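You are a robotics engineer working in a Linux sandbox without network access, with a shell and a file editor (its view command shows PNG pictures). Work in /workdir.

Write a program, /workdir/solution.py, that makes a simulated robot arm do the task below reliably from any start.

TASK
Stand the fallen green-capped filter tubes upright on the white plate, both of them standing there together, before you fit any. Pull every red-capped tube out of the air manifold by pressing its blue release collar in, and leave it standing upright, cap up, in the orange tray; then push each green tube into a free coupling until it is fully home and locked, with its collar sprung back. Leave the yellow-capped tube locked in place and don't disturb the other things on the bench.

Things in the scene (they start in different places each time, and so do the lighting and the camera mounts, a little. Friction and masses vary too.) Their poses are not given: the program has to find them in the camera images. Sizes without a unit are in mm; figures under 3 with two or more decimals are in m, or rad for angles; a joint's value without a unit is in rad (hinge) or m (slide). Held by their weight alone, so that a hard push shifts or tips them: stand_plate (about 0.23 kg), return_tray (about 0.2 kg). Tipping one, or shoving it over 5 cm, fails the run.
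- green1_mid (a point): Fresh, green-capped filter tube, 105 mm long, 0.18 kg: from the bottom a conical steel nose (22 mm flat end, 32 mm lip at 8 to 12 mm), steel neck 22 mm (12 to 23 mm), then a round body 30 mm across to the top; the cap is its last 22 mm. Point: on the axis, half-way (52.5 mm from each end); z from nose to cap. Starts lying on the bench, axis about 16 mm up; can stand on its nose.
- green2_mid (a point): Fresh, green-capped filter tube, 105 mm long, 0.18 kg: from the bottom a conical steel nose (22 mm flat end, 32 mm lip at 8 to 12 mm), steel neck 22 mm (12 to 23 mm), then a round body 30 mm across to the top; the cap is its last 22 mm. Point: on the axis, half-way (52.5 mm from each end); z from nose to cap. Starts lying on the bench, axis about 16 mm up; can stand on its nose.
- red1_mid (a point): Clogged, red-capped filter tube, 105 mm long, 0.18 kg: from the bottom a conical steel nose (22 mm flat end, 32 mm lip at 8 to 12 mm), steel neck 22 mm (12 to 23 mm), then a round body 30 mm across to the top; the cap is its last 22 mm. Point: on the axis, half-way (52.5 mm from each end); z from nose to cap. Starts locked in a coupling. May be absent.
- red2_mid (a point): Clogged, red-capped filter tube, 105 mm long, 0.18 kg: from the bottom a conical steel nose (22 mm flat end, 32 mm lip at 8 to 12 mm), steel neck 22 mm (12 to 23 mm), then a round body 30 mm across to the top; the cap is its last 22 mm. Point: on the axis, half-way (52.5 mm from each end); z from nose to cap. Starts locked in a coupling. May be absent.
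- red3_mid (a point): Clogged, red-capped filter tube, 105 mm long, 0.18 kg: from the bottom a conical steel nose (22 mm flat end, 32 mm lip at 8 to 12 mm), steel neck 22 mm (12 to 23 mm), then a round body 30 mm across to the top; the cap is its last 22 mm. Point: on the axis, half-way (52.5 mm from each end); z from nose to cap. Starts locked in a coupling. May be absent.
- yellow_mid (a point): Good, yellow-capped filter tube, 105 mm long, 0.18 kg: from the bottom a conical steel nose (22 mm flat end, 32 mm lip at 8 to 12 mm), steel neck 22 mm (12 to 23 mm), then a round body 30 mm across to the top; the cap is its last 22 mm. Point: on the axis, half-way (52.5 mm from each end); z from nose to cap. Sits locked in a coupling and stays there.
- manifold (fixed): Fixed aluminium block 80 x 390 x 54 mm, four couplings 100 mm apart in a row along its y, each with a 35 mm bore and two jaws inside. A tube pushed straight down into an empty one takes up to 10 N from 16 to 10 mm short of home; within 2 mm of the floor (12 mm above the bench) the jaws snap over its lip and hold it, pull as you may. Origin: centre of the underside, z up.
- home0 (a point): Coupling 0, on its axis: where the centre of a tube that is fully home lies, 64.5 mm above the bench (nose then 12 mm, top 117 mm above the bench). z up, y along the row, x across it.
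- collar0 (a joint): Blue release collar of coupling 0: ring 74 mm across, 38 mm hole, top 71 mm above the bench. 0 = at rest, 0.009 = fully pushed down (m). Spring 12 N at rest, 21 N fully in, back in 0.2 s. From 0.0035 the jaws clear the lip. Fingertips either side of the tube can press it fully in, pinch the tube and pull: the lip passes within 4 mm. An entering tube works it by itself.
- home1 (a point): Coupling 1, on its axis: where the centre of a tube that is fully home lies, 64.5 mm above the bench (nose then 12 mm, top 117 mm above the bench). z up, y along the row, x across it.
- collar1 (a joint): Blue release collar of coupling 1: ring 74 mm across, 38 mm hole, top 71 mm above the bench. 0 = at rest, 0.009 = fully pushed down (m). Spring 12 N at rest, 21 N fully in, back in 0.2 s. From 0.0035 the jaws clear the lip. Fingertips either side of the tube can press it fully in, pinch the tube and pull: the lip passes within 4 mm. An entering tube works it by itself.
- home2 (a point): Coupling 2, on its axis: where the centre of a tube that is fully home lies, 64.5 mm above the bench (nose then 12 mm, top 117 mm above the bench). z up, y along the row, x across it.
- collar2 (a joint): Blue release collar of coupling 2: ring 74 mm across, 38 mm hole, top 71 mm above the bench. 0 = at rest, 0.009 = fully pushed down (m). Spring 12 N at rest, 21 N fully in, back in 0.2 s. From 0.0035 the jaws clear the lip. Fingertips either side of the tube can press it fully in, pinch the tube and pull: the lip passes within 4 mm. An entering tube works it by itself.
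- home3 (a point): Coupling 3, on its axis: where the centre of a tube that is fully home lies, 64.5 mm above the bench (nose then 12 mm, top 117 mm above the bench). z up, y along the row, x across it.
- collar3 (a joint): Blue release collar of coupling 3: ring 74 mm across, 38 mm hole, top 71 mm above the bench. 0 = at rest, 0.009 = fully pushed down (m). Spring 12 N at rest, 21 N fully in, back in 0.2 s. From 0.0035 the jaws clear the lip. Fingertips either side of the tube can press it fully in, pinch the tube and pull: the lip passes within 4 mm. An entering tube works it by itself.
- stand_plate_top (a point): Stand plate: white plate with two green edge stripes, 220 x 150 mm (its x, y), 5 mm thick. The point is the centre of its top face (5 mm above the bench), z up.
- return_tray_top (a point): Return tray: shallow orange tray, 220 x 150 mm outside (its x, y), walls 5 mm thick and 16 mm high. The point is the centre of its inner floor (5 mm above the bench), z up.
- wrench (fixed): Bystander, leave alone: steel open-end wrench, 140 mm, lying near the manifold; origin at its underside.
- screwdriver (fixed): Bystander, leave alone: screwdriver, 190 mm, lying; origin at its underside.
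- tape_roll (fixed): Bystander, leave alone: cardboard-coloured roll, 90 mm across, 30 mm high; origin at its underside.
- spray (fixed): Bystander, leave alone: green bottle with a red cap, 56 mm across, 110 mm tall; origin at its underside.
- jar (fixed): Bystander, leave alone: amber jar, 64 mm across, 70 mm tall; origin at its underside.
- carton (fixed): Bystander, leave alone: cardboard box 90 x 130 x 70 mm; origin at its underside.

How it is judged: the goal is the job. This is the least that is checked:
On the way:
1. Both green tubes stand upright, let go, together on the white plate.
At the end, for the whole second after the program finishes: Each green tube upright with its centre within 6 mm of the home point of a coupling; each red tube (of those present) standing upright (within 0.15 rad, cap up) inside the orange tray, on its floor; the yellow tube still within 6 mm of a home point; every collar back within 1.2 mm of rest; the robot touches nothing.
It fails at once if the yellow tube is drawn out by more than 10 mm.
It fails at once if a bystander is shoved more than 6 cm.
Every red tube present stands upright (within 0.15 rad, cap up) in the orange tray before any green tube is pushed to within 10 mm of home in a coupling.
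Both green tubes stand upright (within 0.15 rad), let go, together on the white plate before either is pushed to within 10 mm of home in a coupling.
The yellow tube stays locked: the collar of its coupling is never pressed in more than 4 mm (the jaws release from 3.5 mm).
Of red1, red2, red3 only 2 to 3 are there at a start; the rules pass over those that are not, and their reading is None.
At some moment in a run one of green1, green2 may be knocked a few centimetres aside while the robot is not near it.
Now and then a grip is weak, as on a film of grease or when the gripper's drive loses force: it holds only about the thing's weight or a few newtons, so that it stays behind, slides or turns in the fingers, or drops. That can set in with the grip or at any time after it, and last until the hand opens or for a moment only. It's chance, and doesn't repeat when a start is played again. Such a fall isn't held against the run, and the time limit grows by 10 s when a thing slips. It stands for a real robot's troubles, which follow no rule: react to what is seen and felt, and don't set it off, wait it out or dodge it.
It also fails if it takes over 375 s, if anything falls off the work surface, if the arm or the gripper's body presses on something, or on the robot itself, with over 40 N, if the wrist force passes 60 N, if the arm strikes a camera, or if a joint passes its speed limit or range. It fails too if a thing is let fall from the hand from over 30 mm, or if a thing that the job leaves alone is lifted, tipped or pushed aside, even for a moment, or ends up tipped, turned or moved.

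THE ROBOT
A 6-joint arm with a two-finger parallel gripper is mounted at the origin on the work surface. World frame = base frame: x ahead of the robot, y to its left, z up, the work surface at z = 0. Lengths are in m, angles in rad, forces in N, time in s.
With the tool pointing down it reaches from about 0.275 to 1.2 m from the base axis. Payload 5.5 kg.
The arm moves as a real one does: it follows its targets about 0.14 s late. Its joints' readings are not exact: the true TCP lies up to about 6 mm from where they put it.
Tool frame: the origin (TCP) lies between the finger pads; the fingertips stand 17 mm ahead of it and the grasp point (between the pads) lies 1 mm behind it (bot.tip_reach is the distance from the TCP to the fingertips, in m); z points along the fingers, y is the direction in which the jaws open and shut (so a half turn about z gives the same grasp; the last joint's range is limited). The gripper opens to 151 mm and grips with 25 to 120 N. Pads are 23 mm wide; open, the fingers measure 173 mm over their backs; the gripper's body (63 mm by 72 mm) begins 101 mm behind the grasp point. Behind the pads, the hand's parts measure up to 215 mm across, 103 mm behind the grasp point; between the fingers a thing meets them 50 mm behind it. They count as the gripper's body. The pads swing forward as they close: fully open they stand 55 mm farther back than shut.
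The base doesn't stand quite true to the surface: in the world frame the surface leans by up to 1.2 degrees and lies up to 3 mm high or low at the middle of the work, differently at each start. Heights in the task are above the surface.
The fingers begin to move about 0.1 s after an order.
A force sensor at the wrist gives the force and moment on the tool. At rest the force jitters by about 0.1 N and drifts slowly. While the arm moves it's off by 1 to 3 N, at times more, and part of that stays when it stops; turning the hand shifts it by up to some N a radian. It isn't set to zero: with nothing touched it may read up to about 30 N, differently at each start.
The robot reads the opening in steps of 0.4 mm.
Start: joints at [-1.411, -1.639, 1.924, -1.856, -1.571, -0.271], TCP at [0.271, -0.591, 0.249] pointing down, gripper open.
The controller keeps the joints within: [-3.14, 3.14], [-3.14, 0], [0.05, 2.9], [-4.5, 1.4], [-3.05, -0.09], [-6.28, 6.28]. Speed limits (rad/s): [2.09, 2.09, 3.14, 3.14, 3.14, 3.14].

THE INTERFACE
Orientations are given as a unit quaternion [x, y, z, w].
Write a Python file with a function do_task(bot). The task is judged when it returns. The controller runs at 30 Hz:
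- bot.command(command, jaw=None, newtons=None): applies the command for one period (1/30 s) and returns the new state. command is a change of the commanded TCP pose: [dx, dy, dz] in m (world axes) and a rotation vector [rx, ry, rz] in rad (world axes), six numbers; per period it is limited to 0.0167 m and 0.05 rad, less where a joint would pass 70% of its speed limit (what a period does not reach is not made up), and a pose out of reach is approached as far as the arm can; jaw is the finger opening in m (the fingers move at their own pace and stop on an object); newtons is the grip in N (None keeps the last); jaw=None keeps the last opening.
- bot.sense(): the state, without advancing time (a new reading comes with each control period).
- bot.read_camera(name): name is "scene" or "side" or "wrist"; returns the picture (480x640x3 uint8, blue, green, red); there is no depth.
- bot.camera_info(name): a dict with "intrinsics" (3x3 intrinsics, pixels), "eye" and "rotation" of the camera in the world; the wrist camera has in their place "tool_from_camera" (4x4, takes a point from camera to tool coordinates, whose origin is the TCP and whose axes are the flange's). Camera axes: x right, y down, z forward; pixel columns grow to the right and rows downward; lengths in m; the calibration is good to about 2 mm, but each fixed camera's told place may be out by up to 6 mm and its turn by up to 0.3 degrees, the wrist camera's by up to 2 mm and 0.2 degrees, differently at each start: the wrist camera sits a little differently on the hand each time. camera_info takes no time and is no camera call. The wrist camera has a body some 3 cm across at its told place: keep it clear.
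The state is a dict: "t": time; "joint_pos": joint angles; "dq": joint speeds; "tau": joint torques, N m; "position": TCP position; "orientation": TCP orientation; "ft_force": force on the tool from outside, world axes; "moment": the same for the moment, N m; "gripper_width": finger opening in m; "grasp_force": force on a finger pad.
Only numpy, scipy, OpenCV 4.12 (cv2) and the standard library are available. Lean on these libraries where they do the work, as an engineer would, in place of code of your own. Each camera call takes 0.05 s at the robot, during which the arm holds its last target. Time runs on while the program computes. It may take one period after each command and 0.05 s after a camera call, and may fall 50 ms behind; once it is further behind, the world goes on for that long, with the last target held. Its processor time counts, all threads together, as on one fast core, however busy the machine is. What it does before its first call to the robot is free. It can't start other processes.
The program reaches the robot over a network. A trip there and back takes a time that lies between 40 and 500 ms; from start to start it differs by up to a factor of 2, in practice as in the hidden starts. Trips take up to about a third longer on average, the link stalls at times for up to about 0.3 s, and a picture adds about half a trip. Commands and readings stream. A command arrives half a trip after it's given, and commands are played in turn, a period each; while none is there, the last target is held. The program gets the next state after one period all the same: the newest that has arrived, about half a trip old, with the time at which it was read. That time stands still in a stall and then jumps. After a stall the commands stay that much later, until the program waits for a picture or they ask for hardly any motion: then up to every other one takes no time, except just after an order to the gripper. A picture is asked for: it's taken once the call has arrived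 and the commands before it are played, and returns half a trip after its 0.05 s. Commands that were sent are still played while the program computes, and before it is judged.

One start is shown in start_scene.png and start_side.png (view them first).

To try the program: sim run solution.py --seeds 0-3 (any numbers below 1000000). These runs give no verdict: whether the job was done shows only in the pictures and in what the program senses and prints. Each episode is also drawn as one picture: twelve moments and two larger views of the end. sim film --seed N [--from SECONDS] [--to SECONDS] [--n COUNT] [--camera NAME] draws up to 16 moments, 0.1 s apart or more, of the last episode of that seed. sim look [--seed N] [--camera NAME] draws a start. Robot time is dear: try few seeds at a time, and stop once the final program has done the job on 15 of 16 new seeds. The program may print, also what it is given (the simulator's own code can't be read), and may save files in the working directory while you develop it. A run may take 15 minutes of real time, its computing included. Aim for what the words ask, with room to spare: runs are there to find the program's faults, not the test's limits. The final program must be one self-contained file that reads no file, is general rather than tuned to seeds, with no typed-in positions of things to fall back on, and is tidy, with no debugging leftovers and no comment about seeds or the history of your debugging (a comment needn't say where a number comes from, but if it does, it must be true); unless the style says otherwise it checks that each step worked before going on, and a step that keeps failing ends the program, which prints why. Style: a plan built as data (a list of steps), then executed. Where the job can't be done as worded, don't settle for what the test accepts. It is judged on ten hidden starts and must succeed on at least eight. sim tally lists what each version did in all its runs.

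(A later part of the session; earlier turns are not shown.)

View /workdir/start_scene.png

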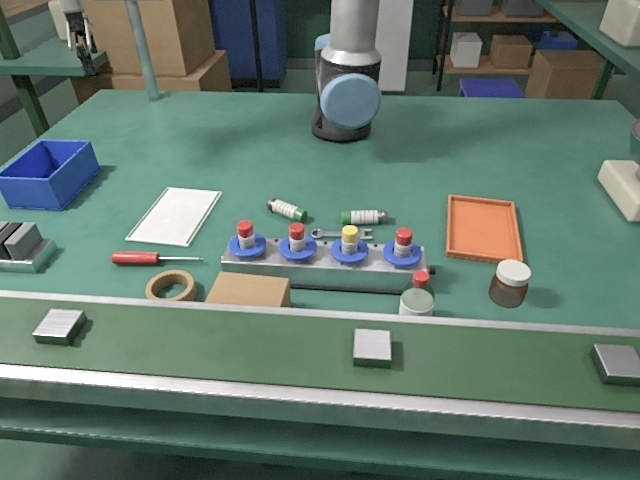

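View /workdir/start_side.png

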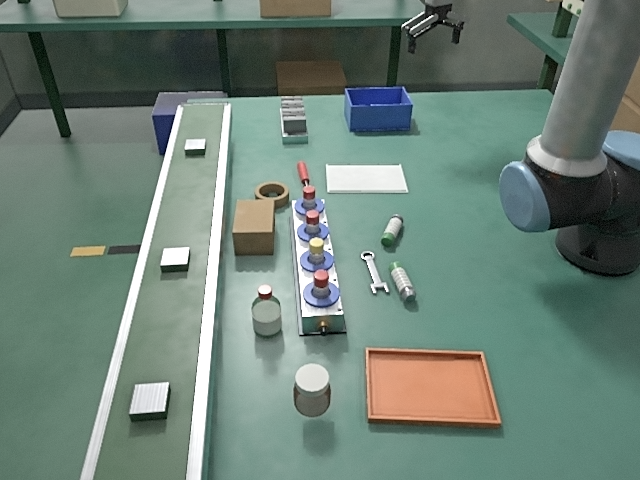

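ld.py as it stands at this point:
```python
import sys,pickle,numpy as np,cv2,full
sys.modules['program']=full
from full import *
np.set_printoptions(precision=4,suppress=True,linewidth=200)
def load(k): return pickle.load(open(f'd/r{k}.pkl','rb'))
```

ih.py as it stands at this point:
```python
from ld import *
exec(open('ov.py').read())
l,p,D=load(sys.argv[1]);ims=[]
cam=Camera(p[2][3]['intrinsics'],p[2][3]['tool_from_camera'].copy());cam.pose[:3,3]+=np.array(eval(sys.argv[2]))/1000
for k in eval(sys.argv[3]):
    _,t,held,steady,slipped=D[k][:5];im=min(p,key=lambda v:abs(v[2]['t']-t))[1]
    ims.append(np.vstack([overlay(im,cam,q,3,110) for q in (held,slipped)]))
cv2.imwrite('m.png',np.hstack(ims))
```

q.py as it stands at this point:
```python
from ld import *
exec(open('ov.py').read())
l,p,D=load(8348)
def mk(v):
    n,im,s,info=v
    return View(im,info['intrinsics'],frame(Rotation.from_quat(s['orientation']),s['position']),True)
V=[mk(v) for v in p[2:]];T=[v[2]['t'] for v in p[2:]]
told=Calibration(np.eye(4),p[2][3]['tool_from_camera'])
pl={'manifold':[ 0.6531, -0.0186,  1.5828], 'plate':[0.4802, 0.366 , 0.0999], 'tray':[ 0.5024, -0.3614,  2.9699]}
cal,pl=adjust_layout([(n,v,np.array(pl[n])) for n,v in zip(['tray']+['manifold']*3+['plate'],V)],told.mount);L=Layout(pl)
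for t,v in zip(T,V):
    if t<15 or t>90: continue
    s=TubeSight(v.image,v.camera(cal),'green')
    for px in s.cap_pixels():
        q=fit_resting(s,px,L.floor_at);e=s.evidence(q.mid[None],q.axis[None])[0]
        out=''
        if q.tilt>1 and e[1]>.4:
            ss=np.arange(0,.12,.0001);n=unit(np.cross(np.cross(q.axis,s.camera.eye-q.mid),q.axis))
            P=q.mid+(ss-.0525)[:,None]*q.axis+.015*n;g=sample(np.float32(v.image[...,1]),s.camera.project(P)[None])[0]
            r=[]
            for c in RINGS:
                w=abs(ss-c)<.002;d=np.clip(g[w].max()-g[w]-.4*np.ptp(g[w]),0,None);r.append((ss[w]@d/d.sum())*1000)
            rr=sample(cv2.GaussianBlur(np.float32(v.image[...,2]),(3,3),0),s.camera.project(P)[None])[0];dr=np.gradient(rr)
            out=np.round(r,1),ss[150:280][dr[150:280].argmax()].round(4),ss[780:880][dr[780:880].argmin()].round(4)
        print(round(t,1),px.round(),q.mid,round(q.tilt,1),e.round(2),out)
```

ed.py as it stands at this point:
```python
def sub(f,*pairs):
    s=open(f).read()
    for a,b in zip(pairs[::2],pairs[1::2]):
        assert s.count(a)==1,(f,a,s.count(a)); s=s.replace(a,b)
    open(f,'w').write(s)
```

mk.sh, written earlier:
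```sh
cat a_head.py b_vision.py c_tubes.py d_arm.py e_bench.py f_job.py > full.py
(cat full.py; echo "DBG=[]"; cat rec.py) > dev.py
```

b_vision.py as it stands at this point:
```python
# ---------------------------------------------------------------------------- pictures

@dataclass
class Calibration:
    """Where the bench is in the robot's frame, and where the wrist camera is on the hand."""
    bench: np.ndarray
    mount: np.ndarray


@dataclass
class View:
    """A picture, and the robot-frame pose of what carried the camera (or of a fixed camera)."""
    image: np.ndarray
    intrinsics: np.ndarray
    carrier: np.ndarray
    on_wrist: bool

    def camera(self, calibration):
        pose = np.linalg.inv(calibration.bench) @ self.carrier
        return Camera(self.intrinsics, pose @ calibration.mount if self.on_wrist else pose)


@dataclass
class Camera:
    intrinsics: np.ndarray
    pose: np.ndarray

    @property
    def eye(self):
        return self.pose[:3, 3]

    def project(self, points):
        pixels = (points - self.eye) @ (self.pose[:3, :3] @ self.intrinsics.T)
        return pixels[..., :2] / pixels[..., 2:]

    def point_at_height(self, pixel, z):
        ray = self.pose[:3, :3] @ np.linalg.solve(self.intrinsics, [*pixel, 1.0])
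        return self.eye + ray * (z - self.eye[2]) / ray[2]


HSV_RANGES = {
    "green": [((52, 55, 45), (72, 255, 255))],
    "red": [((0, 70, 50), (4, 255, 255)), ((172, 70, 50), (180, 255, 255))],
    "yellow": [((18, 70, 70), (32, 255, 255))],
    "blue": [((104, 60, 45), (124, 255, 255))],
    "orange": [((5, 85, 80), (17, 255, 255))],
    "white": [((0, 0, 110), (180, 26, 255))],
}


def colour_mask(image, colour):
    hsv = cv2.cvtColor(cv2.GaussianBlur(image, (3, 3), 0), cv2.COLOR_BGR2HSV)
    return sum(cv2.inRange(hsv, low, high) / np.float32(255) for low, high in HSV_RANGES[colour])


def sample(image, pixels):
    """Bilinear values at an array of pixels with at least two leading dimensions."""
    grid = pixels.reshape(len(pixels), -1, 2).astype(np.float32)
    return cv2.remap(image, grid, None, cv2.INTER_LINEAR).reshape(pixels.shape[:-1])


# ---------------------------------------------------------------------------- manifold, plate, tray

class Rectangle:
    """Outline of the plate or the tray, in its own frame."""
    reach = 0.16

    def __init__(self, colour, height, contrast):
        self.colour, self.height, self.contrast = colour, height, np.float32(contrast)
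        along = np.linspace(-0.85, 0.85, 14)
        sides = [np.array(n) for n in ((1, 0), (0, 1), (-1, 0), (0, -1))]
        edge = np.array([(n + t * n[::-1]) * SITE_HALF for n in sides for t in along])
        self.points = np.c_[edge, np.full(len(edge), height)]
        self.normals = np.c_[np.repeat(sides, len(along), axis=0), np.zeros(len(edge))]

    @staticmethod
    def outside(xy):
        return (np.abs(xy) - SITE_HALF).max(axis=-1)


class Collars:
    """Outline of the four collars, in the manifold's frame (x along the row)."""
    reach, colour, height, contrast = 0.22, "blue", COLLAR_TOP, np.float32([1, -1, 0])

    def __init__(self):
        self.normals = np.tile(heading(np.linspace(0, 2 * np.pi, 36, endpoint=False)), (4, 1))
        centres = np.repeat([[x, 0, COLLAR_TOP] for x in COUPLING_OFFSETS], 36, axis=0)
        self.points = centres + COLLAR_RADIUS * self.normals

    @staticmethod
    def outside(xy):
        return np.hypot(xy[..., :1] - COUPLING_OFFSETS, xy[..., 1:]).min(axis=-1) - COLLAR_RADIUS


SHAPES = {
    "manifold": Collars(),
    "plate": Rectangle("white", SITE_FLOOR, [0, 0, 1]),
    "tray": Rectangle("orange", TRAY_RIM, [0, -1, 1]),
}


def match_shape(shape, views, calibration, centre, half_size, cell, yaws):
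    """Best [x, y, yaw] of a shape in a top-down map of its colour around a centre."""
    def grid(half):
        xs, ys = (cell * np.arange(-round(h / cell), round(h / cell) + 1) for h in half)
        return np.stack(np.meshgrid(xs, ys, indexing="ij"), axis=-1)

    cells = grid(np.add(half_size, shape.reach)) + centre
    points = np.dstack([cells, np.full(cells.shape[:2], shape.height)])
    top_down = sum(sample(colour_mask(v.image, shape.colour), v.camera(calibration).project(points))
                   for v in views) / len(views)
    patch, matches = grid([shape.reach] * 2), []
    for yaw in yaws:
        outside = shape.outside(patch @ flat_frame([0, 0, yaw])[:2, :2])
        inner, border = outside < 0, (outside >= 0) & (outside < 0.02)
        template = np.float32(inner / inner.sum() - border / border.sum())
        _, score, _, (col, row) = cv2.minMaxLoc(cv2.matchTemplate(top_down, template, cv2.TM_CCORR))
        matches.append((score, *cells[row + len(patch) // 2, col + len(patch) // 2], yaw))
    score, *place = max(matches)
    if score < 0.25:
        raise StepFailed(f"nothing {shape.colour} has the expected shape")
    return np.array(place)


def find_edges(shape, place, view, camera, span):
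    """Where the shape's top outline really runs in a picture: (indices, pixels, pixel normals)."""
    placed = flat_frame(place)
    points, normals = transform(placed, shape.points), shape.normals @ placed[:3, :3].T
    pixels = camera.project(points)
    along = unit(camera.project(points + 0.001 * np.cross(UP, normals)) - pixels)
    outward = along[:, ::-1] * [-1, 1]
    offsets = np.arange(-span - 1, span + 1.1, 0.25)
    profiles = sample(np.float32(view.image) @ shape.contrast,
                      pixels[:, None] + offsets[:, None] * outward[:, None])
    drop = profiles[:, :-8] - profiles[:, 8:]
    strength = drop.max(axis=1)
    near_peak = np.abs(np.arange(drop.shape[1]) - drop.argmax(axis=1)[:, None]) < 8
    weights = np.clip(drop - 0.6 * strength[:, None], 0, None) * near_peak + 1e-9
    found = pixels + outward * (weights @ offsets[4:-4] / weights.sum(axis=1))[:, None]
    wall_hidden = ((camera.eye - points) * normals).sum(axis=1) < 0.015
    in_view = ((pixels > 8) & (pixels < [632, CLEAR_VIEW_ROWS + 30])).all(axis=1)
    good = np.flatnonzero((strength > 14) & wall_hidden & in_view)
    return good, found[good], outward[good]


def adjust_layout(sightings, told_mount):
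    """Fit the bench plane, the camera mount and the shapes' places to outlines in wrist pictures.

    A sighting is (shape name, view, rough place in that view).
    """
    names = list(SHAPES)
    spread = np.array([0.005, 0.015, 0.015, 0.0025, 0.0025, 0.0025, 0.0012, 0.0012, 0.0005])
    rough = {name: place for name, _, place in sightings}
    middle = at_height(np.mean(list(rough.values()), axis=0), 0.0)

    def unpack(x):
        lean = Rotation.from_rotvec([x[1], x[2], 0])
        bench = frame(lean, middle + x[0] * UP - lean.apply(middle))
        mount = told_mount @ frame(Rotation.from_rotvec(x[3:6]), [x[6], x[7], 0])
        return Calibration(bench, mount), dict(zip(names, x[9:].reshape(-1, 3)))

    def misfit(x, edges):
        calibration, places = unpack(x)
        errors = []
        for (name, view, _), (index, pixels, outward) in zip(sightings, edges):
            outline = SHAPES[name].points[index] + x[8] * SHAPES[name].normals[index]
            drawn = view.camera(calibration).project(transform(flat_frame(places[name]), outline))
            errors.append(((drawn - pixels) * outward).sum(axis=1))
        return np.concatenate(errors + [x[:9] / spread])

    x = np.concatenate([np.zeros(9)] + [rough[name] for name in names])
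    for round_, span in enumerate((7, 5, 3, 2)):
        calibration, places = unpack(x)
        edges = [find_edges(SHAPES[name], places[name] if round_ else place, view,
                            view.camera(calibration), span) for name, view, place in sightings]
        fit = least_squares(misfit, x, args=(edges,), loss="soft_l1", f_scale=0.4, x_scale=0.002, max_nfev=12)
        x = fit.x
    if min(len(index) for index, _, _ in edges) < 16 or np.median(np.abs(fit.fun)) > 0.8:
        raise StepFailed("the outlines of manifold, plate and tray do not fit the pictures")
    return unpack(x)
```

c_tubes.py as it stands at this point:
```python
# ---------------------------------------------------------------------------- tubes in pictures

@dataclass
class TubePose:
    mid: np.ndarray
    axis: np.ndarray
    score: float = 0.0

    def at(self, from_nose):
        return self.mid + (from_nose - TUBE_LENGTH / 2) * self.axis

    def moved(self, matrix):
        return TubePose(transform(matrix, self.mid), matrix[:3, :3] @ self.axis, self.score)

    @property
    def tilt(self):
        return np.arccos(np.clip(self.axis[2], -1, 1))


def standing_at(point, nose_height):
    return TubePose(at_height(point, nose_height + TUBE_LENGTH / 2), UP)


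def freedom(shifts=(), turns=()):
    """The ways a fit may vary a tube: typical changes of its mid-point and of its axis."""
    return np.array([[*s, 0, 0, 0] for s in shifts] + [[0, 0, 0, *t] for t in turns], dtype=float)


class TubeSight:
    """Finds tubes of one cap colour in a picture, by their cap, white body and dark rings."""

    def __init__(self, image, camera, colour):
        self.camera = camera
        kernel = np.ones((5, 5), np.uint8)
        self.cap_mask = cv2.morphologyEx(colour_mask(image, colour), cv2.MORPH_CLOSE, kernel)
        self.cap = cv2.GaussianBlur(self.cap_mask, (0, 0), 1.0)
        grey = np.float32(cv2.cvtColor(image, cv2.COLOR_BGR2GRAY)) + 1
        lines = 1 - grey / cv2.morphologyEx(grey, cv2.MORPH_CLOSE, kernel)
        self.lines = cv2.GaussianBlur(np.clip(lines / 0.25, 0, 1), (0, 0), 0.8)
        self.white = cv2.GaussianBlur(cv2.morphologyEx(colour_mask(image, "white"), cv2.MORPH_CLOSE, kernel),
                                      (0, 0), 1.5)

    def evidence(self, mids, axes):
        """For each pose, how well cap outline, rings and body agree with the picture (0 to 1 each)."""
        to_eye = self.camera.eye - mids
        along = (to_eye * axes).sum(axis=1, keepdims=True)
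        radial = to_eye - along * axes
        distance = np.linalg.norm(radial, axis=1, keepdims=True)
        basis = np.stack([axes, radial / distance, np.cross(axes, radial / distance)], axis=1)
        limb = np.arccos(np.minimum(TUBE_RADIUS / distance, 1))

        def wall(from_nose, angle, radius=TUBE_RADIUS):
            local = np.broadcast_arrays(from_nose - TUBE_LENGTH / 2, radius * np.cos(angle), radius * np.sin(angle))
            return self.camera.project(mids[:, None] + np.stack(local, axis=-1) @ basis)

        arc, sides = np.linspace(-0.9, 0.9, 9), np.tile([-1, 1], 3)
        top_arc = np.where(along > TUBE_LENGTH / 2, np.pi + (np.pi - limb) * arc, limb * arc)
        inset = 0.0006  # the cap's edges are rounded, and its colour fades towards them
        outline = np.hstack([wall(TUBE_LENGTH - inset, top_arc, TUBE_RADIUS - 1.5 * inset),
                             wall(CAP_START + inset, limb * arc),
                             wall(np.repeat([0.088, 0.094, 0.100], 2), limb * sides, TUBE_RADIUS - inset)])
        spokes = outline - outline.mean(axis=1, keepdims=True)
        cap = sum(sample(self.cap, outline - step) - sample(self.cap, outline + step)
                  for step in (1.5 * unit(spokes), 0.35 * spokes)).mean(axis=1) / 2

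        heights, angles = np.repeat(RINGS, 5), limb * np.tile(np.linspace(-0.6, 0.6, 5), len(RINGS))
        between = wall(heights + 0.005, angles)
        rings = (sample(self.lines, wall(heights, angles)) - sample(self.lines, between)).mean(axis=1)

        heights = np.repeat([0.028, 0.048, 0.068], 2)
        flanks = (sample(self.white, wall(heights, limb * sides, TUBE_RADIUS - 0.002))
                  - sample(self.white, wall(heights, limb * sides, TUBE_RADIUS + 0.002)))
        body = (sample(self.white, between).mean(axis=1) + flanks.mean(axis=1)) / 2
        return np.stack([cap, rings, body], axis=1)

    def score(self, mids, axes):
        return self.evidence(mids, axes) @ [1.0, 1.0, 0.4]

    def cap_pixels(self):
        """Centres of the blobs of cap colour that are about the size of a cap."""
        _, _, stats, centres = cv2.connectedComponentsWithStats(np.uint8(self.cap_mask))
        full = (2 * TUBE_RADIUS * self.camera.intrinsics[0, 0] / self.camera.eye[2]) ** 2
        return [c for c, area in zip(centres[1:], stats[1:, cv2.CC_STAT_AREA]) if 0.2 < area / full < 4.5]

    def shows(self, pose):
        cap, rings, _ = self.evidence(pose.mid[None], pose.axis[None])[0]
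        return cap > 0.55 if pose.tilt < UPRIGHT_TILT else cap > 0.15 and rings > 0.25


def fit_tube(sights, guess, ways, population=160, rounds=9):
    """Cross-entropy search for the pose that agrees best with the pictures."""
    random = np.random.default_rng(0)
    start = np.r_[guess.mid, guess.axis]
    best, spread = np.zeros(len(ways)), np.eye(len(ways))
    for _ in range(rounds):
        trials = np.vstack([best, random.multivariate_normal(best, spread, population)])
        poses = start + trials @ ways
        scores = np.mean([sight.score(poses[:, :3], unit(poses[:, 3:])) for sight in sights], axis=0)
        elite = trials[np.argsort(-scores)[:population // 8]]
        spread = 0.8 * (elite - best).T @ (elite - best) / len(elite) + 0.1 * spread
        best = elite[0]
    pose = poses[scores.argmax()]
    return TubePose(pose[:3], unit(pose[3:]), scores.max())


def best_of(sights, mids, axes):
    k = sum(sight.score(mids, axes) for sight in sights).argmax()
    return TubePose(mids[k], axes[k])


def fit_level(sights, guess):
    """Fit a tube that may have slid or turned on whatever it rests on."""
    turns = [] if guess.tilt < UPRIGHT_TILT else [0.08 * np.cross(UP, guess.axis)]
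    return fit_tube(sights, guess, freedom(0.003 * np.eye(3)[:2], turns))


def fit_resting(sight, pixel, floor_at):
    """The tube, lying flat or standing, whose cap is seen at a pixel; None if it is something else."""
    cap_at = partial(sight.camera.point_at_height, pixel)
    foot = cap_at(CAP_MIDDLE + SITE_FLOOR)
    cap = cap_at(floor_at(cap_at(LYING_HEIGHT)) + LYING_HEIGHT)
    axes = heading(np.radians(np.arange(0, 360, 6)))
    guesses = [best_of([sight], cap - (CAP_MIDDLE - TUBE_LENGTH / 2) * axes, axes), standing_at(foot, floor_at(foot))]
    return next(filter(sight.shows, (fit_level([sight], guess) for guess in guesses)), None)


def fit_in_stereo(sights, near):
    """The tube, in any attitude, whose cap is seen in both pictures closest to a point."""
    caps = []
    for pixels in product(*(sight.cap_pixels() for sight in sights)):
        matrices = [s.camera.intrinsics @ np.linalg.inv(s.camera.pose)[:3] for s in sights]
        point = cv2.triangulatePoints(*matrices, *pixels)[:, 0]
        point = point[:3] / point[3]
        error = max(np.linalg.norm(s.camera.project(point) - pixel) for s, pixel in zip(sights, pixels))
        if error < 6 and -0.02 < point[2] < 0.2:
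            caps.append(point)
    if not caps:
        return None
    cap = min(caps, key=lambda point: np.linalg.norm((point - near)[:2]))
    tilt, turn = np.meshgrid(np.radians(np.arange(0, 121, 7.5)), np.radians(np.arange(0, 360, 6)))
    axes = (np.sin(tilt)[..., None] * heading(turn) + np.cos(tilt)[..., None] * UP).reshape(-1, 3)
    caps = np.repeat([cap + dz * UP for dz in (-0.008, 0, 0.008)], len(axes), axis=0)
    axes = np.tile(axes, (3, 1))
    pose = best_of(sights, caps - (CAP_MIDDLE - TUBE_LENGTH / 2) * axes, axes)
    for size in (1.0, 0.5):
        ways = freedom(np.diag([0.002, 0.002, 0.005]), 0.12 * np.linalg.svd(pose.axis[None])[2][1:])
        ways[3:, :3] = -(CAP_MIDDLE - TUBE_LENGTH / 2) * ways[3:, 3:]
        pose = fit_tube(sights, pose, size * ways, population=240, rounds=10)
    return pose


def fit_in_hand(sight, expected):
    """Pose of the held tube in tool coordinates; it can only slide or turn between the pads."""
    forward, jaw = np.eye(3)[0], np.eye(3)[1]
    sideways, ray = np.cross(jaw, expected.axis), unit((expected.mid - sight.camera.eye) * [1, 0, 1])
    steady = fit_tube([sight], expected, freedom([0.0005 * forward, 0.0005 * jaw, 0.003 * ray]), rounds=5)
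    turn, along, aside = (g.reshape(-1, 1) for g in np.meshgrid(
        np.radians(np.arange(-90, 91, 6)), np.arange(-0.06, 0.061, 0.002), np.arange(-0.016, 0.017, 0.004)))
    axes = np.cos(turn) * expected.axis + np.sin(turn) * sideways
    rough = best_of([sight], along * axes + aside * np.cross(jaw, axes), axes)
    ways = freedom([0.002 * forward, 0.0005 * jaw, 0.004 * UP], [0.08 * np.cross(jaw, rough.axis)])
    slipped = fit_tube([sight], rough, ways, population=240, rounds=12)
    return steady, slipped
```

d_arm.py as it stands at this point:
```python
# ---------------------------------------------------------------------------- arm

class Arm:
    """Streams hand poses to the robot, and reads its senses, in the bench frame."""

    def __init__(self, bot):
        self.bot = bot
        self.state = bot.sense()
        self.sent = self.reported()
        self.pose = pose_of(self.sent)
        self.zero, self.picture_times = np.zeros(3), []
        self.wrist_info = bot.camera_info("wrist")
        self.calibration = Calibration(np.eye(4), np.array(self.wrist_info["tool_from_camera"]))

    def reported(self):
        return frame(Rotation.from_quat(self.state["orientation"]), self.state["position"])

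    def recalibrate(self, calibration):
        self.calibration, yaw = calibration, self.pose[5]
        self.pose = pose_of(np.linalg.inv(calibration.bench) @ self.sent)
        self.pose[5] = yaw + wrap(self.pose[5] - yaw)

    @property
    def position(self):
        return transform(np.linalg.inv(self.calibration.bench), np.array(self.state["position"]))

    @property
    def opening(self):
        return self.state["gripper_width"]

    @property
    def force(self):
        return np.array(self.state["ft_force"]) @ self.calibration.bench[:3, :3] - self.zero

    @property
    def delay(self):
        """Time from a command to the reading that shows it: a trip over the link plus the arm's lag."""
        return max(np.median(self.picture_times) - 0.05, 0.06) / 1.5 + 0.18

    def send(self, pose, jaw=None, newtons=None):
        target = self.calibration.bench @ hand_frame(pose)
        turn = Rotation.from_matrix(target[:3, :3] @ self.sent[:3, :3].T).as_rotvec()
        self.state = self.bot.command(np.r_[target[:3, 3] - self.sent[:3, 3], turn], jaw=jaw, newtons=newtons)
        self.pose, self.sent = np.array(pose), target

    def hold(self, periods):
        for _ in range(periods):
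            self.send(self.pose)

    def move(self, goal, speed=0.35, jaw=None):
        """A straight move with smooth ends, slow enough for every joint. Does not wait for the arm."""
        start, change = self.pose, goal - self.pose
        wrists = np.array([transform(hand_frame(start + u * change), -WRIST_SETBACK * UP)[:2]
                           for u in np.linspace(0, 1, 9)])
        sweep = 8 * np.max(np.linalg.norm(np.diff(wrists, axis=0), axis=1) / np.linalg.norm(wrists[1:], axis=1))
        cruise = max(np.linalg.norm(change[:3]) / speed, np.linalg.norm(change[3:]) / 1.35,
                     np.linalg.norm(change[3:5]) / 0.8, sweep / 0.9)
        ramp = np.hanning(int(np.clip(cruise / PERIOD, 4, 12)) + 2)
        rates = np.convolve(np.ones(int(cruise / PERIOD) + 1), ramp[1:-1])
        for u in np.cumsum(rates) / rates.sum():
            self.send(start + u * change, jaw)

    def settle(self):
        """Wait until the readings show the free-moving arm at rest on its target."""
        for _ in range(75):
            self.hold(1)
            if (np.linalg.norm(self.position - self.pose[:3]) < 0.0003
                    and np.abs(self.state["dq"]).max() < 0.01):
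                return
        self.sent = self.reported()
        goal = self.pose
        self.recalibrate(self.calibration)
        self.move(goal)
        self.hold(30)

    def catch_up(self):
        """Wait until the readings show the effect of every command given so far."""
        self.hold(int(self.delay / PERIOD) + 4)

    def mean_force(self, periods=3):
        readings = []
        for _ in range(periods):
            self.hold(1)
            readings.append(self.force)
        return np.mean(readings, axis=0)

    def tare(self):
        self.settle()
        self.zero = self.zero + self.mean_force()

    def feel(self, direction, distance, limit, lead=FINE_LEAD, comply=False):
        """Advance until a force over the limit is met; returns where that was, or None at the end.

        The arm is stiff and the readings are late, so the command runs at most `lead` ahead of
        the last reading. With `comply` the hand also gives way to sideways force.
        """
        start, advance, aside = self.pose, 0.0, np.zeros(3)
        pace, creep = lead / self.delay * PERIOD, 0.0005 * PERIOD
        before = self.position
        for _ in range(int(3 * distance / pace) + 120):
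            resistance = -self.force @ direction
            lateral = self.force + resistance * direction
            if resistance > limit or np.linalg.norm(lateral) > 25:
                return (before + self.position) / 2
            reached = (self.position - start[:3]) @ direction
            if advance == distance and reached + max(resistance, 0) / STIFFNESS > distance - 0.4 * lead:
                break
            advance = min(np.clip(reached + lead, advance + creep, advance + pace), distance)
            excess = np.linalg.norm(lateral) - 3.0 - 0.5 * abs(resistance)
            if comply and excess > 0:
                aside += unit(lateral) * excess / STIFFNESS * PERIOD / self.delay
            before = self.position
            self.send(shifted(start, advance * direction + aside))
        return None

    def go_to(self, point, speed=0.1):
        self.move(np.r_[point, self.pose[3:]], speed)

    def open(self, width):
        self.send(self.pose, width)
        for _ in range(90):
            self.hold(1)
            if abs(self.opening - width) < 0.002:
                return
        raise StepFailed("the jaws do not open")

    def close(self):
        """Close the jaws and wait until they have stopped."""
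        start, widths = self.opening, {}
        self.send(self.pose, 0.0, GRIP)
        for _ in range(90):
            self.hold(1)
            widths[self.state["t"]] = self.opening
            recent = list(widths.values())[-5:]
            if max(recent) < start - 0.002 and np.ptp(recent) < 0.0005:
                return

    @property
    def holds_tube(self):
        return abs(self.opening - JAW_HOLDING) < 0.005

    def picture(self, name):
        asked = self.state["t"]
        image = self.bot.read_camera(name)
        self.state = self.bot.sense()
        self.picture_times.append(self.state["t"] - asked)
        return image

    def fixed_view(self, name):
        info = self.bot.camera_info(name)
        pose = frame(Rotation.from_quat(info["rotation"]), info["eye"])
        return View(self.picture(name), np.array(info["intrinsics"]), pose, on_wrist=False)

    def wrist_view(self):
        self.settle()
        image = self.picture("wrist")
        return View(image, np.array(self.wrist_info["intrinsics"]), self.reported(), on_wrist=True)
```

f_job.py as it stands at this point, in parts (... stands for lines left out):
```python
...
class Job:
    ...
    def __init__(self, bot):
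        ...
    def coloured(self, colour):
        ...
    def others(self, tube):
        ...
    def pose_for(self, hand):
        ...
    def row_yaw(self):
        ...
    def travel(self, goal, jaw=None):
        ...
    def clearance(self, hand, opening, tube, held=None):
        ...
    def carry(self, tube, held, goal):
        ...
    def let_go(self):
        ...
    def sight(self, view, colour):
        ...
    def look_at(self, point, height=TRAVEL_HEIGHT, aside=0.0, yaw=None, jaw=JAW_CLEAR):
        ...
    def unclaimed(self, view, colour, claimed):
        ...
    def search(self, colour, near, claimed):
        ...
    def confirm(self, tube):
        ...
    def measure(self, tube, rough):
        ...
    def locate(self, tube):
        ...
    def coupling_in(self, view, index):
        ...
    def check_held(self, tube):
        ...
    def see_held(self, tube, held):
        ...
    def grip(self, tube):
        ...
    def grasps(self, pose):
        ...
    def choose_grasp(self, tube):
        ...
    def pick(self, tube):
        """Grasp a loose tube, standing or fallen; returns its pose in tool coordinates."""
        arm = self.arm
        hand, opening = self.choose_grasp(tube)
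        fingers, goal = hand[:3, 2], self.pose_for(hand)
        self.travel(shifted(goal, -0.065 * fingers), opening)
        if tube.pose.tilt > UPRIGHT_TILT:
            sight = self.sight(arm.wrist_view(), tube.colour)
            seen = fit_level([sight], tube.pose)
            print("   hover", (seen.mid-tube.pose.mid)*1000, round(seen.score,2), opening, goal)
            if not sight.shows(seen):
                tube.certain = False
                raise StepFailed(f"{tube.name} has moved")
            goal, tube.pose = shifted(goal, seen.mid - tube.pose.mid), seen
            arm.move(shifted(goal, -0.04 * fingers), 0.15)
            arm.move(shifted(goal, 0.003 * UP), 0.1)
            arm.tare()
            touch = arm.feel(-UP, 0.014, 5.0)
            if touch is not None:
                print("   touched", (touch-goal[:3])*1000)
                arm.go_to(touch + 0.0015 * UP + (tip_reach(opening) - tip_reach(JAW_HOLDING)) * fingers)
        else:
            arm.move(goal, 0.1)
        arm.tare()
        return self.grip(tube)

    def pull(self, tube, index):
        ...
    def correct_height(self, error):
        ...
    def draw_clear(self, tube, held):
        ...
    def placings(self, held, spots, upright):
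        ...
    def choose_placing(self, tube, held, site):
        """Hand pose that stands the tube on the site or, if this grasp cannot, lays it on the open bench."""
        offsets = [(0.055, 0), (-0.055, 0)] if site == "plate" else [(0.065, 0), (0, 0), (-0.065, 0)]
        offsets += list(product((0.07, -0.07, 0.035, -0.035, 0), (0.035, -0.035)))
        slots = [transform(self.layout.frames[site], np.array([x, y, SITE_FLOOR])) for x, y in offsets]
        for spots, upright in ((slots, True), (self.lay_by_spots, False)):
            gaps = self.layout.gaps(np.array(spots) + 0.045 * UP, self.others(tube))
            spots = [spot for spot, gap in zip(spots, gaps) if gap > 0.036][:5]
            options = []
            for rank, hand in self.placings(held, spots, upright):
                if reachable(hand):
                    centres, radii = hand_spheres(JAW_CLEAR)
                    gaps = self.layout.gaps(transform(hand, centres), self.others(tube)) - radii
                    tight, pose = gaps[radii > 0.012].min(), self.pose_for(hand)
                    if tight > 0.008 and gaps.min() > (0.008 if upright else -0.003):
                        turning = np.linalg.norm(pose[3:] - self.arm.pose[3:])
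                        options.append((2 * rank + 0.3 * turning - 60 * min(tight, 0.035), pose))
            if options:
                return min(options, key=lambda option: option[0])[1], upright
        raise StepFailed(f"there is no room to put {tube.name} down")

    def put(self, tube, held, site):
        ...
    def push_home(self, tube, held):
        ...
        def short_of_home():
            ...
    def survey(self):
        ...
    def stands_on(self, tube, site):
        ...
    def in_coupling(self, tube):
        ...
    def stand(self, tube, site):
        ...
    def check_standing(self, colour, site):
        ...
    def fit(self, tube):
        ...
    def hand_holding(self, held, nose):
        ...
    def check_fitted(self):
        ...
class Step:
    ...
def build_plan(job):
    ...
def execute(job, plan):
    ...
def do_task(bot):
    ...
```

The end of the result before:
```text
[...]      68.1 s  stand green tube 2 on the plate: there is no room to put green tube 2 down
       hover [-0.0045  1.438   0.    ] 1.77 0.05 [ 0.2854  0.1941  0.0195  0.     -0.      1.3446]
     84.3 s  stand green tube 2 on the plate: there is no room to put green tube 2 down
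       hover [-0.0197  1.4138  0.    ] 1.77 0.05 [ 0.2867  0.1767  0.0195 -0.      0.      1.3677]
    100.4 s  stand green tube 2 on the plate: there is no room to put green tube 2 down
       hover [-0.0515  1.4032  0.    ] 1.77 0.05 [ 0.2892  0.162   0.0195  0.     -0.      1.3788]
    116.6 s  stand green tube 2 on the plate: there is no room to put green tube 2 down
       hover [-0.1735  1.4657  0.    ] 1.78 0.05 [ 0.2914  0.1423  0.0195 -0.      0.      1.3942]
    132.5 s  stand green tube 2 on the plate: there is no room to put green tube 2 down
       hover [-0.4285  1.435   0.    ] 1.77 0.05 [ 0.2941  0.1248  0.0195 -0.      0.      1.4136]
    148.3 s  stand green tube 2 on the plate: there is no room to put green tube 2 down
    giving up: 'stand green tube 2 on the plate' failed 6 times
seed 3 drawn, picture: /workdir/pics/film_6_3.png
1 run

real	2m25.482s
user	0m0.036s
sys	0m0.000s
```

```bash
cd /workdir; cat > lg.py <<'E'
from ld import *
l,p,D=load(sys.argv[1])
m=(l[:,0]>float(sys.argv[2]))&(l[:,0]<float(sys.argv[3]))
for r in l[m][::int(sys.argv[4])]: print(r[:1].round(2),(r[1:7]*1000).round(1),r[7:10].round(1),(r[10]*1000).round(1),r[11].round(1))
E
python3 lg.py 8348 24 38 12; python3 lg.py 8348 58 69 12;python3 ih.py 8348 .3,-.9,.1 0,
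```

```bash
cd /workdir; sim film --seed 3 --from 30 --to 36 --n 4 --camera side;sim film --seed 3 --from 28 --to 37 --n 6 --camera wrist
```

```text
[24.04] [466.2 -89.3  27.9 464.6 -75.3  40.4] [6.2 0.9 0.4] 50.1 0.0
[24.43] [466.2 -89.3  27.9 466.1 -89.1  28. ] [ 4.7 -0.3  0.3] 50.1 0.0
[24.84] [466.2 -89.3  27.2 466.2 -89.3  27.9] [4.9 0.  0.1] 50.1 0.0
[25.23] [466.2 -89.3  26.1 466.2 -89.3  27.1] [5.1 0.2 0. ] 50.1 0.0
[25.64] [466.2 -89.3  24.9 466.2 -89.3  26. ] [ 5.1 -0.   0.1] 50.1 0.0
[26.03] [466.2 -89.3  23.8 466.2 -89.3  24.8] [ 4.8 -0.2  0.2] 50.1 0.0
[26.44] [466.2 -89.3  22.6 466.2 -89.3  23.7] [4.9 0.  0. ] 50.1 0.0
[26.84] [466.2 -89.3  21.4 466.2 -89.3  22.5] [ 5.  -0.1  0.3] 50.1 0.0
[27.23] [466.2 -89.3  20.3 466.2 -89.3  21.4] [ 5.  -0.2  0.1] 50.1 0.0
[27.63] [466.2 -89.3  19.2 466.2 -89.3  20.2] [ 5.1 -0.3 -0. ] 50.1 0.0
[28.03] [466.2 -89.3  18.  466.2 -89.3  19.1] [ 4.8 -0.1  0. ] 50.1 0.0
[28.44] [466.2 -89.3  16.9 466.2 -89.3  17.9] [ 5.2 -0.2  0.2] 50.1 0.0
[28.83] [466.2 -89.3  15.7 466.2 -89.3  16.8] [ 4.9 -0.1  0.1] 50.1 0.0
[29.23] [466.2 -89.3  14.6 466.2 -89.3  15.6] [ 4.9 -0.1  0.2] 50.1 0.0
[29.63] [466.2 -89.3  13.9 466.2 -89.3  14.6] [5.  0.1 1.1] 50.1 0.5
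[30.04] [466.2 -89.3  13.9 466.4 -89.4  14.2] [2.4 2.5 7.4] 50.1 3.6
[30.44] [466.2 -89.3  13.9 466.4 -89.4  14.2] [2.4 2.5 7.6] 50.1 3.6
[30.83] [466.2 -89.3  13.9 466.4 -89.4  14.2] [2.2 2.6 7.6] 50.1 3.6
[31.22] [466.2 -89.3  13.9 466.4 -89.4  14.2] [2.2 2.5 7.4] 50.1 3.6
[31.64] [466.2 -89.3  13.9 466.4 -89.4  14.2] [2.3 2.6 7.5] 50.1 3.6
[32.04] [466.2 -89.3  13.9 466.4 -89.4  14.2] [2.2 2.5 7.5] 50.1 3.6
[32.43] [466.  -89.2  13.6 466.4 -89.4  14.2] [2.2 2.6 7.3] 50.1 3.6
[32.84] [466.  -89.2  13.6 466.4 -89.3  14.1] [ 2.   2.8 10.2] 50.1 4.9
[33.23] [466.  -89.2  13.6 466.4 -89.3  14.1] [ 2.   2.6 10.4] 50.1 4.9
[33.64] [466.  -89.2  13.6 466.4 -89.3  14.1] [ 2.1  2.7 10.4] 50.1 4.9
[34.04] [466.  -89.2  13.6 468.2 -89.5  15.4] [ 7.7  7.5 23.3] 28.2 47.9
[34.44] [466.  -89.2  38.3 468.1 -89.5  15.4] [ 7.7  7.1 22.9] 28.2 47.7
[34.83] [466.  -89.1 108.6 465.9 -89.1  42.5] [ 5.   0.7 -2.7] 27.8 40.1
[35.23] [468.8 -69.9 111.2 466.3 -89.1 107.8] [ 5.  -0.3 -0.9] 27.8 40.1
[35.63] [481.5  15.7 111.2 469.6 -63.4 110.3] [ 4.8 -0.6 -1.3] 27.8 40.1
[36.03] [494.4 102.5 111.2 482.4  20.9 110.5] [ 5.8  1.  -0.8] 27.8 40.2
[36.43] [507.3 189.2 111.1 495.  107.8 110.5] [ 3.8 -1.5 -1.6] 27.8 40.2
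[36.84] [520.2 276.  111.1 508.2 196.5 110.5] [ 2.8 -0.8 -0.7] 27.8 40.2
[37.24] [532.7 360.1 111.1 521.1 283.4 110.5] [ 5.5  2.5 -2.5] 27.8 40.2
[37.64] [534.7 373.6 106.1 532.8 362.6 110.5] [ 6.3 -0.  -1. ] 27.8 40.2
[58.02] [286.  219.1 176.8 279.3 226.4 176.8] [ 4.2  0.2 -1.1] 50.1 0.0
[58.41] [286.1 219.  164.7 285.8 219.2 176.8] [ 4.1 -0.2  0.1] 50.1 0.0
[58.82] [286.1 218.9  94.2 286.5 219.  158. ] [4.8 1.  0.6] 50.1 0.0
[59.22] [286.2 218.9  86.3 286.  218.9  92.9] [ 4.  -1.4 -0.9] 50.1 0.0
[60.02] [286.5 219.7  78.  286.1 218.9  86.3] [ 4.1 -0.3  0.7] 50.1 0.0
[60.43] [287.3 221.2  56.8 287.  220.2  72.9] [4.  0.1 0.4] 50.1 0.0
[60.82] [287.3 221.2  25.7 287.5 221.2  54.3] [ 4.4 -0.1  1. ] 50.1 0.0
[61.23] [287.3 221.2  24.3 287.1 221.2  25.8] [ 4.  -0.5  0.1] 50.1 0.0
[61.62] [287.3 221.2  23.9 287.3 221.2  24.3] [ 4.4 -0.1  0.6] 50.1 0.0
[62.02] [287.3 221.2  22.9 287.3 221.2  23.8] [ 4.7 -0.2  0.5] 50.1 0.0
[62.42] [287.3 221.2  21.8 287.3 221.2  22.8] [ 4.5 -0.2  0.6] 50.1 0.0
[62.82] [287.3 221.2  20.8 287.3 221.2  21.8] [ 4.4 -0.4  0.7] 50.1 0.0
[63.23] [287.3 221.2  19.7 287.3 221.2  20.7] [ 4.2 -0.2  0.8] 50.1 0.0
[63.62] [287.3 221.2  18.7 287.3 221.2  19.7] [ 4.2 -0.1  0.4] 50.1 0.0
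[64.03] [287.3 221.2  17.7 287.3 221.2  18.6] [ 4.2 -0.4  0.5] 50.1 0.0
[64.42] [287.3 221.2  16.6 287.3 221.2  17.6] [ 4.3 -0.5  0.6] 50.1 0.0
[64.82] [287.3 221.2  15.6 287.3 221.2  16.6] [ 4.1 -0.2  0.5] 50.1 0.0
[65.22] [287.3 221.2  14.6 287.3 221.2  15.6] [ 4.2 -0.3  0.6] 50.1 0.0
[65.63] [287.3 221.2  13.6 287.3 221.2  14.6] [ 4.4 -0.4  0.3] 50.1 0.0
[66.03] [287.3 221.2  12.6 287.3 221.2  13.6] [ 4.2 -0.3  0.5] 50.1 0.0
[66.42] [287.3 221.2  11.6 287.3 221.2  12.6] [4.5 0.  0.2] 50.1 0.0
[66.82] [287.3 221.2  10.6 287.3 221.2  11.6] [ 4.3 -0.3  0.6] 50.1 0.0
[67.23] [287.3 221.2  10.3 287.3 221.2  10.5] [ 4.3 -0.1  0.5] 50.1 0.0
[67.62] [287.3 221.2  10.3 287.3 221.2  10.3] [ 4.3 -0.2  0.5] 50.1 0.0
[68.03] [287.3 221.2  10.3 288.  221.2  10.8] [ 1.8 -2.2 12.2] 27.8 44.1
[68.43] [287.3 221.2  56.1 287.9 221.2  11. ] [ 4.6 -1.4  5.3] 27.8 42.1
[68.82] [287.2 221.2 154.6 287.3 221.2  60.4] [ 5.3 -0.3 -2.1] 27.8 40.3
```

```text
picture: /workdir/pics/part_1_3.png
picture: /workdir/pics/part_2_3.png
```

```bash
cd /workdir; cat > q.py <<'E'
from ld import *
l,p,D=load(8348)
def mk(v):
    n,im,s,info=v
    return View(im,info['intrinsics'],frame(Rotation.from_quat(s['orientation']),s['position']),True)
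V=[mk(v) for v in p[2:]];T=[v[2]['t'] for v in p[2:]]
told=Calibration(np.eye(4),p[2][3]['tool_from_camera'])
pl={'manifold':[ 0.6531, -0.0186,  1.5828], 'plate':[0.4802, 0.366 , 0.0999], 'tray':[ 0.5024, -0.3614,  2.9699]}
cal,pl=adjust_layout([(n,v,np.array(pl[n])) for n,v in zip(['tray']+['manifold']*3+['plate'],V)],told.mount);L=Layout(pl)
for t,v in zip(T,V):
    if t<15 or t>100: continue
    s=TubeSight(v.image,v.camera(cal),'green')
    for px in s.cap_pixels():
        q=fit_resting(s,px,L.floor_at)
        if q and q.tilt>1:
            ways=freedom([*0.001*np.eye(3)[:2],0.004*unit(q.mid-s.camera.eye)],[.02*np.cross(UP,q.axis)])
            a=fit_tube([s],q,ways)
            s.score=lambda m,a:s.evidence(m,a)@[0,1,.4]
            b=fit_tube([s],q,ways);del s.score
            ss=np.arange(0.075,.115,.0001);n=unit(np.cross(np.cross(b.axis,s.camera.eye-b.mid),b.axis))
            g=sample(s.cap,s.camera.project(b.mid+(ss-.0525)[:,None]*b.axis+.015*n)[None])[0];w=ss[g>.5]
            print(round(t,1),px.round(),q.mid[:2],(a.mid[2]*1000-15.5).round(1),(b.mid[2]*1000-15.5).round(1),w[[0,-1]],round(np.degrees(np.arcsin(unit(s.camera.eye-b.at(.105))@b.axis))))
E
python3 q.py
```

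```text
15.8 [269. 129.] [ 0.4661 -0.0949] -0.9 -4.6 [0.0846 0.1075] 5
15.8 [397. 136.] [0.4797 0.1234] -5.6 -3.2 [0.0847 0.1088] 10
17.3 [344. 133.] [ 0.4665 -0.0953] -0.5 -2.9 [0.0838 0.1054] -5
17.3 [503. 141.] [0.4796 0.1223] -4.6 -2.3 [0.0844 0.115 ] 23
23.0 [289. 294.] [ 0.4666 -0.0918] -3.7 -2.9 [0.0838 0.1121] 16
50.5 [516. 204.] [0.2895 0.2204] -9.4 -8.5 [0.0846 0.1067] 5
51.9 [478. 184.] [0.2892 0.2207] -7.1 -5.4 [0.0846 0.1067] 4
53.8 [376.  90.] [0.2874 0.2217] -3.2 -6.3 [0.084  0.1056] -4
55.4 [246.  90.] [0.2856 0.2211] -3.0 -4.8 [0.0839 0.1056] -1
59.9 [293. 285.] [0.2878 0.2236] -7.5 -7.3 [0.0837 0.1039] -26
70.6 [298. 203.] [0.2853 0.1963] -3.9 -7.7 [0.0837 0.1055] -14
72.1 [311. 243.] [0.2853 0.1971] -6.2 -8.2 [0.0843 0.1047] -20
73.6 [237. 189.] [0.2864 0.196 ] -4.7 -6.6 [0.0837 0.1056] -12
76.0 [292. 286.] [0.2859 0.1979] -8.2 -8.8 [0.0841 0.1037] -26
86.9 [289. 203.] [0.2869 0.1789] -3.0 -7.6 [0.0843 0.1051] -14
88.3 [300. 245.] [0.2868 0.1799] -5.7 -6.9 [0.084  0.1044] -20
89.8 [237. 189.] [0.2877 0.1786] -5.0 -6.6 [0.0837 0.1053] -12
92.1 [292. 286.] [0.2872 0.1805] -8.5 -8.5 [0.0841 0.1037] -26
```

```bash
cd /workdir; python3 - <<'E'
from ed import sub
sub('b_vision.py',"0.0012, 0.0012, 0.0005])","0.0012, 0.0012] + [0.002] * len(names))",
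"x[9:].reshape(-1, 3)","x[len(spread):].reshape(-1, 3)",
"x[8] * SHAPES[name].normals[index]","x[8 + names.index(name)] * SHAPES[name].normals[index]",
"x[:9] / spread","x[:len(spread)] / spread","np.zeros(9)]","np.zeros(len(spread))]","max_nfev=12","max_nfev=25")
E
sh mk.sh; cat > q.py <<'E'
from ld import *
import time
l,p,D=load(8348)
def mk(v):
    n,im,s,info=v
    return View(im,info['intrinsics'],frame(Rotation.from_quat(s['orientation']),s['position']),True)
V=[mk(v) for v in p[2:]];T=[v[2]['t'] for v in p[2:]]
told=Calibration(np.eye(4),p[2][3]['tool_from_camera'])
pl={'manifold':[ 0.6531, -0.0186,  1.5828], 'plate':[0.4802, 0.366 , 0.0999], 'tray':[ 0.5024, -0.3614,  2.9699]}
ls=full.least_squares
def spy(*a,**k):
    r=ls(*a,**k);spy.r=r;return r
full.least_squares=spy
for h in (.016,.021):
  SHAPES['tray'].points[:,2]=h
  for extra in ([],[('tray',5),('plate',5),('tray',6)]):
    S=[(n,v,np.array(pl[n])) for n,v in zip(['tray']+['manifold']*3+['plate'],V)]+[(n,V[i],np.array(pl[n])) for n,i in extra]
    t=time.process_time()
    try: adjust_layout(S,told.mount)
    except StepFailed: pass
    print(h,spy.r.x[:11]*1000,spy.r.cost.round(1),spy.r.nfev,len(spy.r.fun),time.process_time()-t)
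E
python3 q.py
```

```text
0.016 [  0.0876   1.4212 -17.7944   0.632    1.3372   0.5314  -1.2375  -0.2161  -0.4743  -0.0465   0.3815] 5.5 4 344 0.11389257799999997
0.016 [ -0.1468   1.3728 -19.6179   0.548    3.5793  -1.7855  -2.0139  -0.2964  -0.4759  -0.0275   0.4586] 6.6 4 372 0.15548285000000006
0.021 [ -0.6995   1.8991 -24.7537   0.6092   1.4632   0.5335  -1.292   -0.2313  -0.4724   0.1429  -0.3014] 6.2 4 342 0.10574027099999994
0.021 [ -1.2254   2.5753 -28.1047  -2.1422   3.6425  -2.6513  -2.0185  -1.2886  -0.4571   0.1319  -0.123 ] 8.6 4 370 0.1719265029999999
```

```bash
cd /workdir; python3 - <<'E'
from ed import sub
sub('c_tubes.py',"wall(TUBE_LENGTH - inset, top_arc, TUBE_RADIUS - 1.5 * inset)","wall(TUBE_LENGTH - 2 * inset, top_arc, TUBE_RADIUS - 1.5 * inset)")
s=open('d_arm.py').read()
i,j=s.index("    def settle"),s.index("    def catch_up")
s=s[:i]+'''    def settle(self):
        """Wait until the readings show the arm at rest on its target; make up any shortfall."""
        for period in range(90):
            self.hold(1)
            error = np.linalg.norm(self.position - self.pose[:3])
            overdue = period * PERIOD > self.delay + 0.8
            if np.abs(self.state["dq"]).max() < 0.01 and error < (0.002 if overdue else 0.0003):
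                return
        goal, self.sent = self.pose, self.reported()
        self.recalibrate(self.calibration)
        self.move(goal, 0.1)
        self.catch_up()

'''+s[j:]
open('d_arm.py','w').write(s)
sub('d_arm.py',"> distance - 0.4 * lead:","> distance - 0.25 * lead:","return abs(self.opening - JAW_HOLDING) < 0.005","return 0.015 < self.opening < 0.036")
sub('f_job.py',"""            arm.move(goal, 0.1)
        arm.tare()
""","""            arm.move(goal, 0.1)
        arm.hold(5)
""","arm.move(shifted(goal, 0.003 * UP), 0.1)","arm.move(shifted(goal, 0.0 * UP), 0.1)","arm.feel(-UP, 0.014, 5.0)","arm.feel(-UP, 0.012, 5.0)",
"""                    if tight > 0.008 and gaps.min() > (0.008 if upright else -0.003):
                        turning = np.linalg.norm(pose[3:] - self.arm.pose[3:])
                        options.append((2 * rank + 0.3 * turning - 60 * min(tight, 0.035), pose))
            if options:
                return min(options, key=lambda option: option[0])[1], upright
        raise StepFailed(f"there is no room to put {tube.name} down")
""","""                    cramped = max(0.008 - (gaps.min() if upright else tight), 0.0)
                    turning = np.linalg.norm(pose[3:] - self.arm.pose[3:])
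                    cost = 2 * rank + 0.3 * turning - 60 * min(tight, 0.035) + (0 if upright else 20) + 1e4 * cramped
                    options.append((cost, pose, upright))
        return min(options, key=lambda option: option[0])[1:]
""","""        for spots, upright in ((slots, True), (self.lay_by_spots, False)):
""","""        options = []
        for spots, upright in ((slots, True), (self.lay_by_spots, False)):
""","""            options = []
            for rank""","""            for rank""")
sub('f_job.py',"arm.move(shifted(goal, 0.0 * UP), 0.1)","arm.move(goal, 0.1)")
E
sh mk.sh; time sim run dev.py --seeds 3
```

```text
seed 3: stopped at 296.61 s: the program stopped with an error, or used up its computing time (296.61 s, 5.87 s of it while the program computed)
  peaks (forces smoothed over 0.04 s; joint_speed as a share of its limit): {'wrist_N': 35.12, 'joint_speed': 0.52}
  printed:
    Traceback (most recent call last):
      File "/workdir/dev.py", line 1279, in do_task
        finally: _pk.dump((np.array(r.log),r.pics,globals().get('DBG')),open(f'/workdir/d/r{key}.pkl','wb'))
                 ~~~~~~~~^^^^^^^^^^^^^^^^^^^^^^^^^^^^^^^^^^^^^^^^^^^^^^^^^^^^^^^^^^^^^^^^^^^^^^^^^^^^^^^^^^^
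    OSError: [Errno 27] File too large
    KEY 8348
       cal [ 0.0176  0.0014  0.9998 -0.0095] [ 0.1792 -1.2193  0.0611] {'manifold': array([ 0.6542, -0.0186,  1.5826]), 'plate': array([0.48  , 0.3659, 0.1004]), 'tray': array([ 0.502 , -0.3614,  2.9697])}
     15.6 s  done: survey the bench
       hover [0.3644 2.372  0.    ] 1.95 0.05 [ 0.4665 -0.0931  0.023  -0.7796 -0.0954 -1.449 ]
       touched [ 0.1131 -0.0674 -7.8032]
       held 33.0 [0.6459 0.     5.3386] [-0.1929 -0.1459  2.3604] 1.25 [-0.2198 -0.2324  2.928 ] 0.9 1.25
       put [ 0.5347  0.3681  0.0617  0.7854 -0.     -1.5708] [-0.0728  0.0099  1.3246]
     40.0 s  done: stand green tube 1 on the plate
       hover [0.1554 0.046  0.    ] 1.95 0.05 [ 0.2863  0.2195  0.0195  0.     -0.      1.3244]
       touched [ 0.0305 -0.0024 -7.7038]
       held 61.1 [ 2.3721 -0.      0.7999] [-0.3831 -0.0643  1.7074] 1.67 [-2.8098 -0.4134  6.1922] -2.5 1.7
       put [ 0.4657 -0.0977  0.0163  0.     -0.      1.309 ] [-0.1538  0.1008 -0.4994]
     68.0 s  stand green tube 2 on the plate: green tube 2 does not stand on the plate yet
       hover [-1.5859 -1.8695  0.    ] 1.94 0.05 [ 0.4656 -0.098   0.023   0.7586 -0.2034  1.3088]
       touched [ 0.0362 -0.0083 -9.4942]
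       held 84.2 [ 2.116  -0.      4.3418] [-0.0776  0.5271  1.3617] 1.1 [-0.0773  0.5809  0.7531] -1.0 1.11
       put [ 0.4237  0.3604  0.0621 -0.     -0.7854  3.1416] [-0.0696 -0.0693  2.6691]
    129.4 s  stand green tube 2 on the plate: green tube 2 is nowhere to be seen
    171.3 s  stand green tube 2 on the plate: green tube 2 is nowhere to be seen
    212.8 s  stand green tube 2 on the plate: green tube 2 is nowhere to be seen
    254.5 s  stand green tube 2 on the plate: green tube 2 is nowhere to be seen
    296.1 s  stand green tube 2 on the plate: green tube 2 is nowhere to be seen
    giving up: 'stand green tube 2 on the plate' failed 6 times
seed 3 drawn, picture: /workdir/pics/film_7_3.png
1 run

real	4m6.168s
user	0m0.034s
sys	0m0.004s
```

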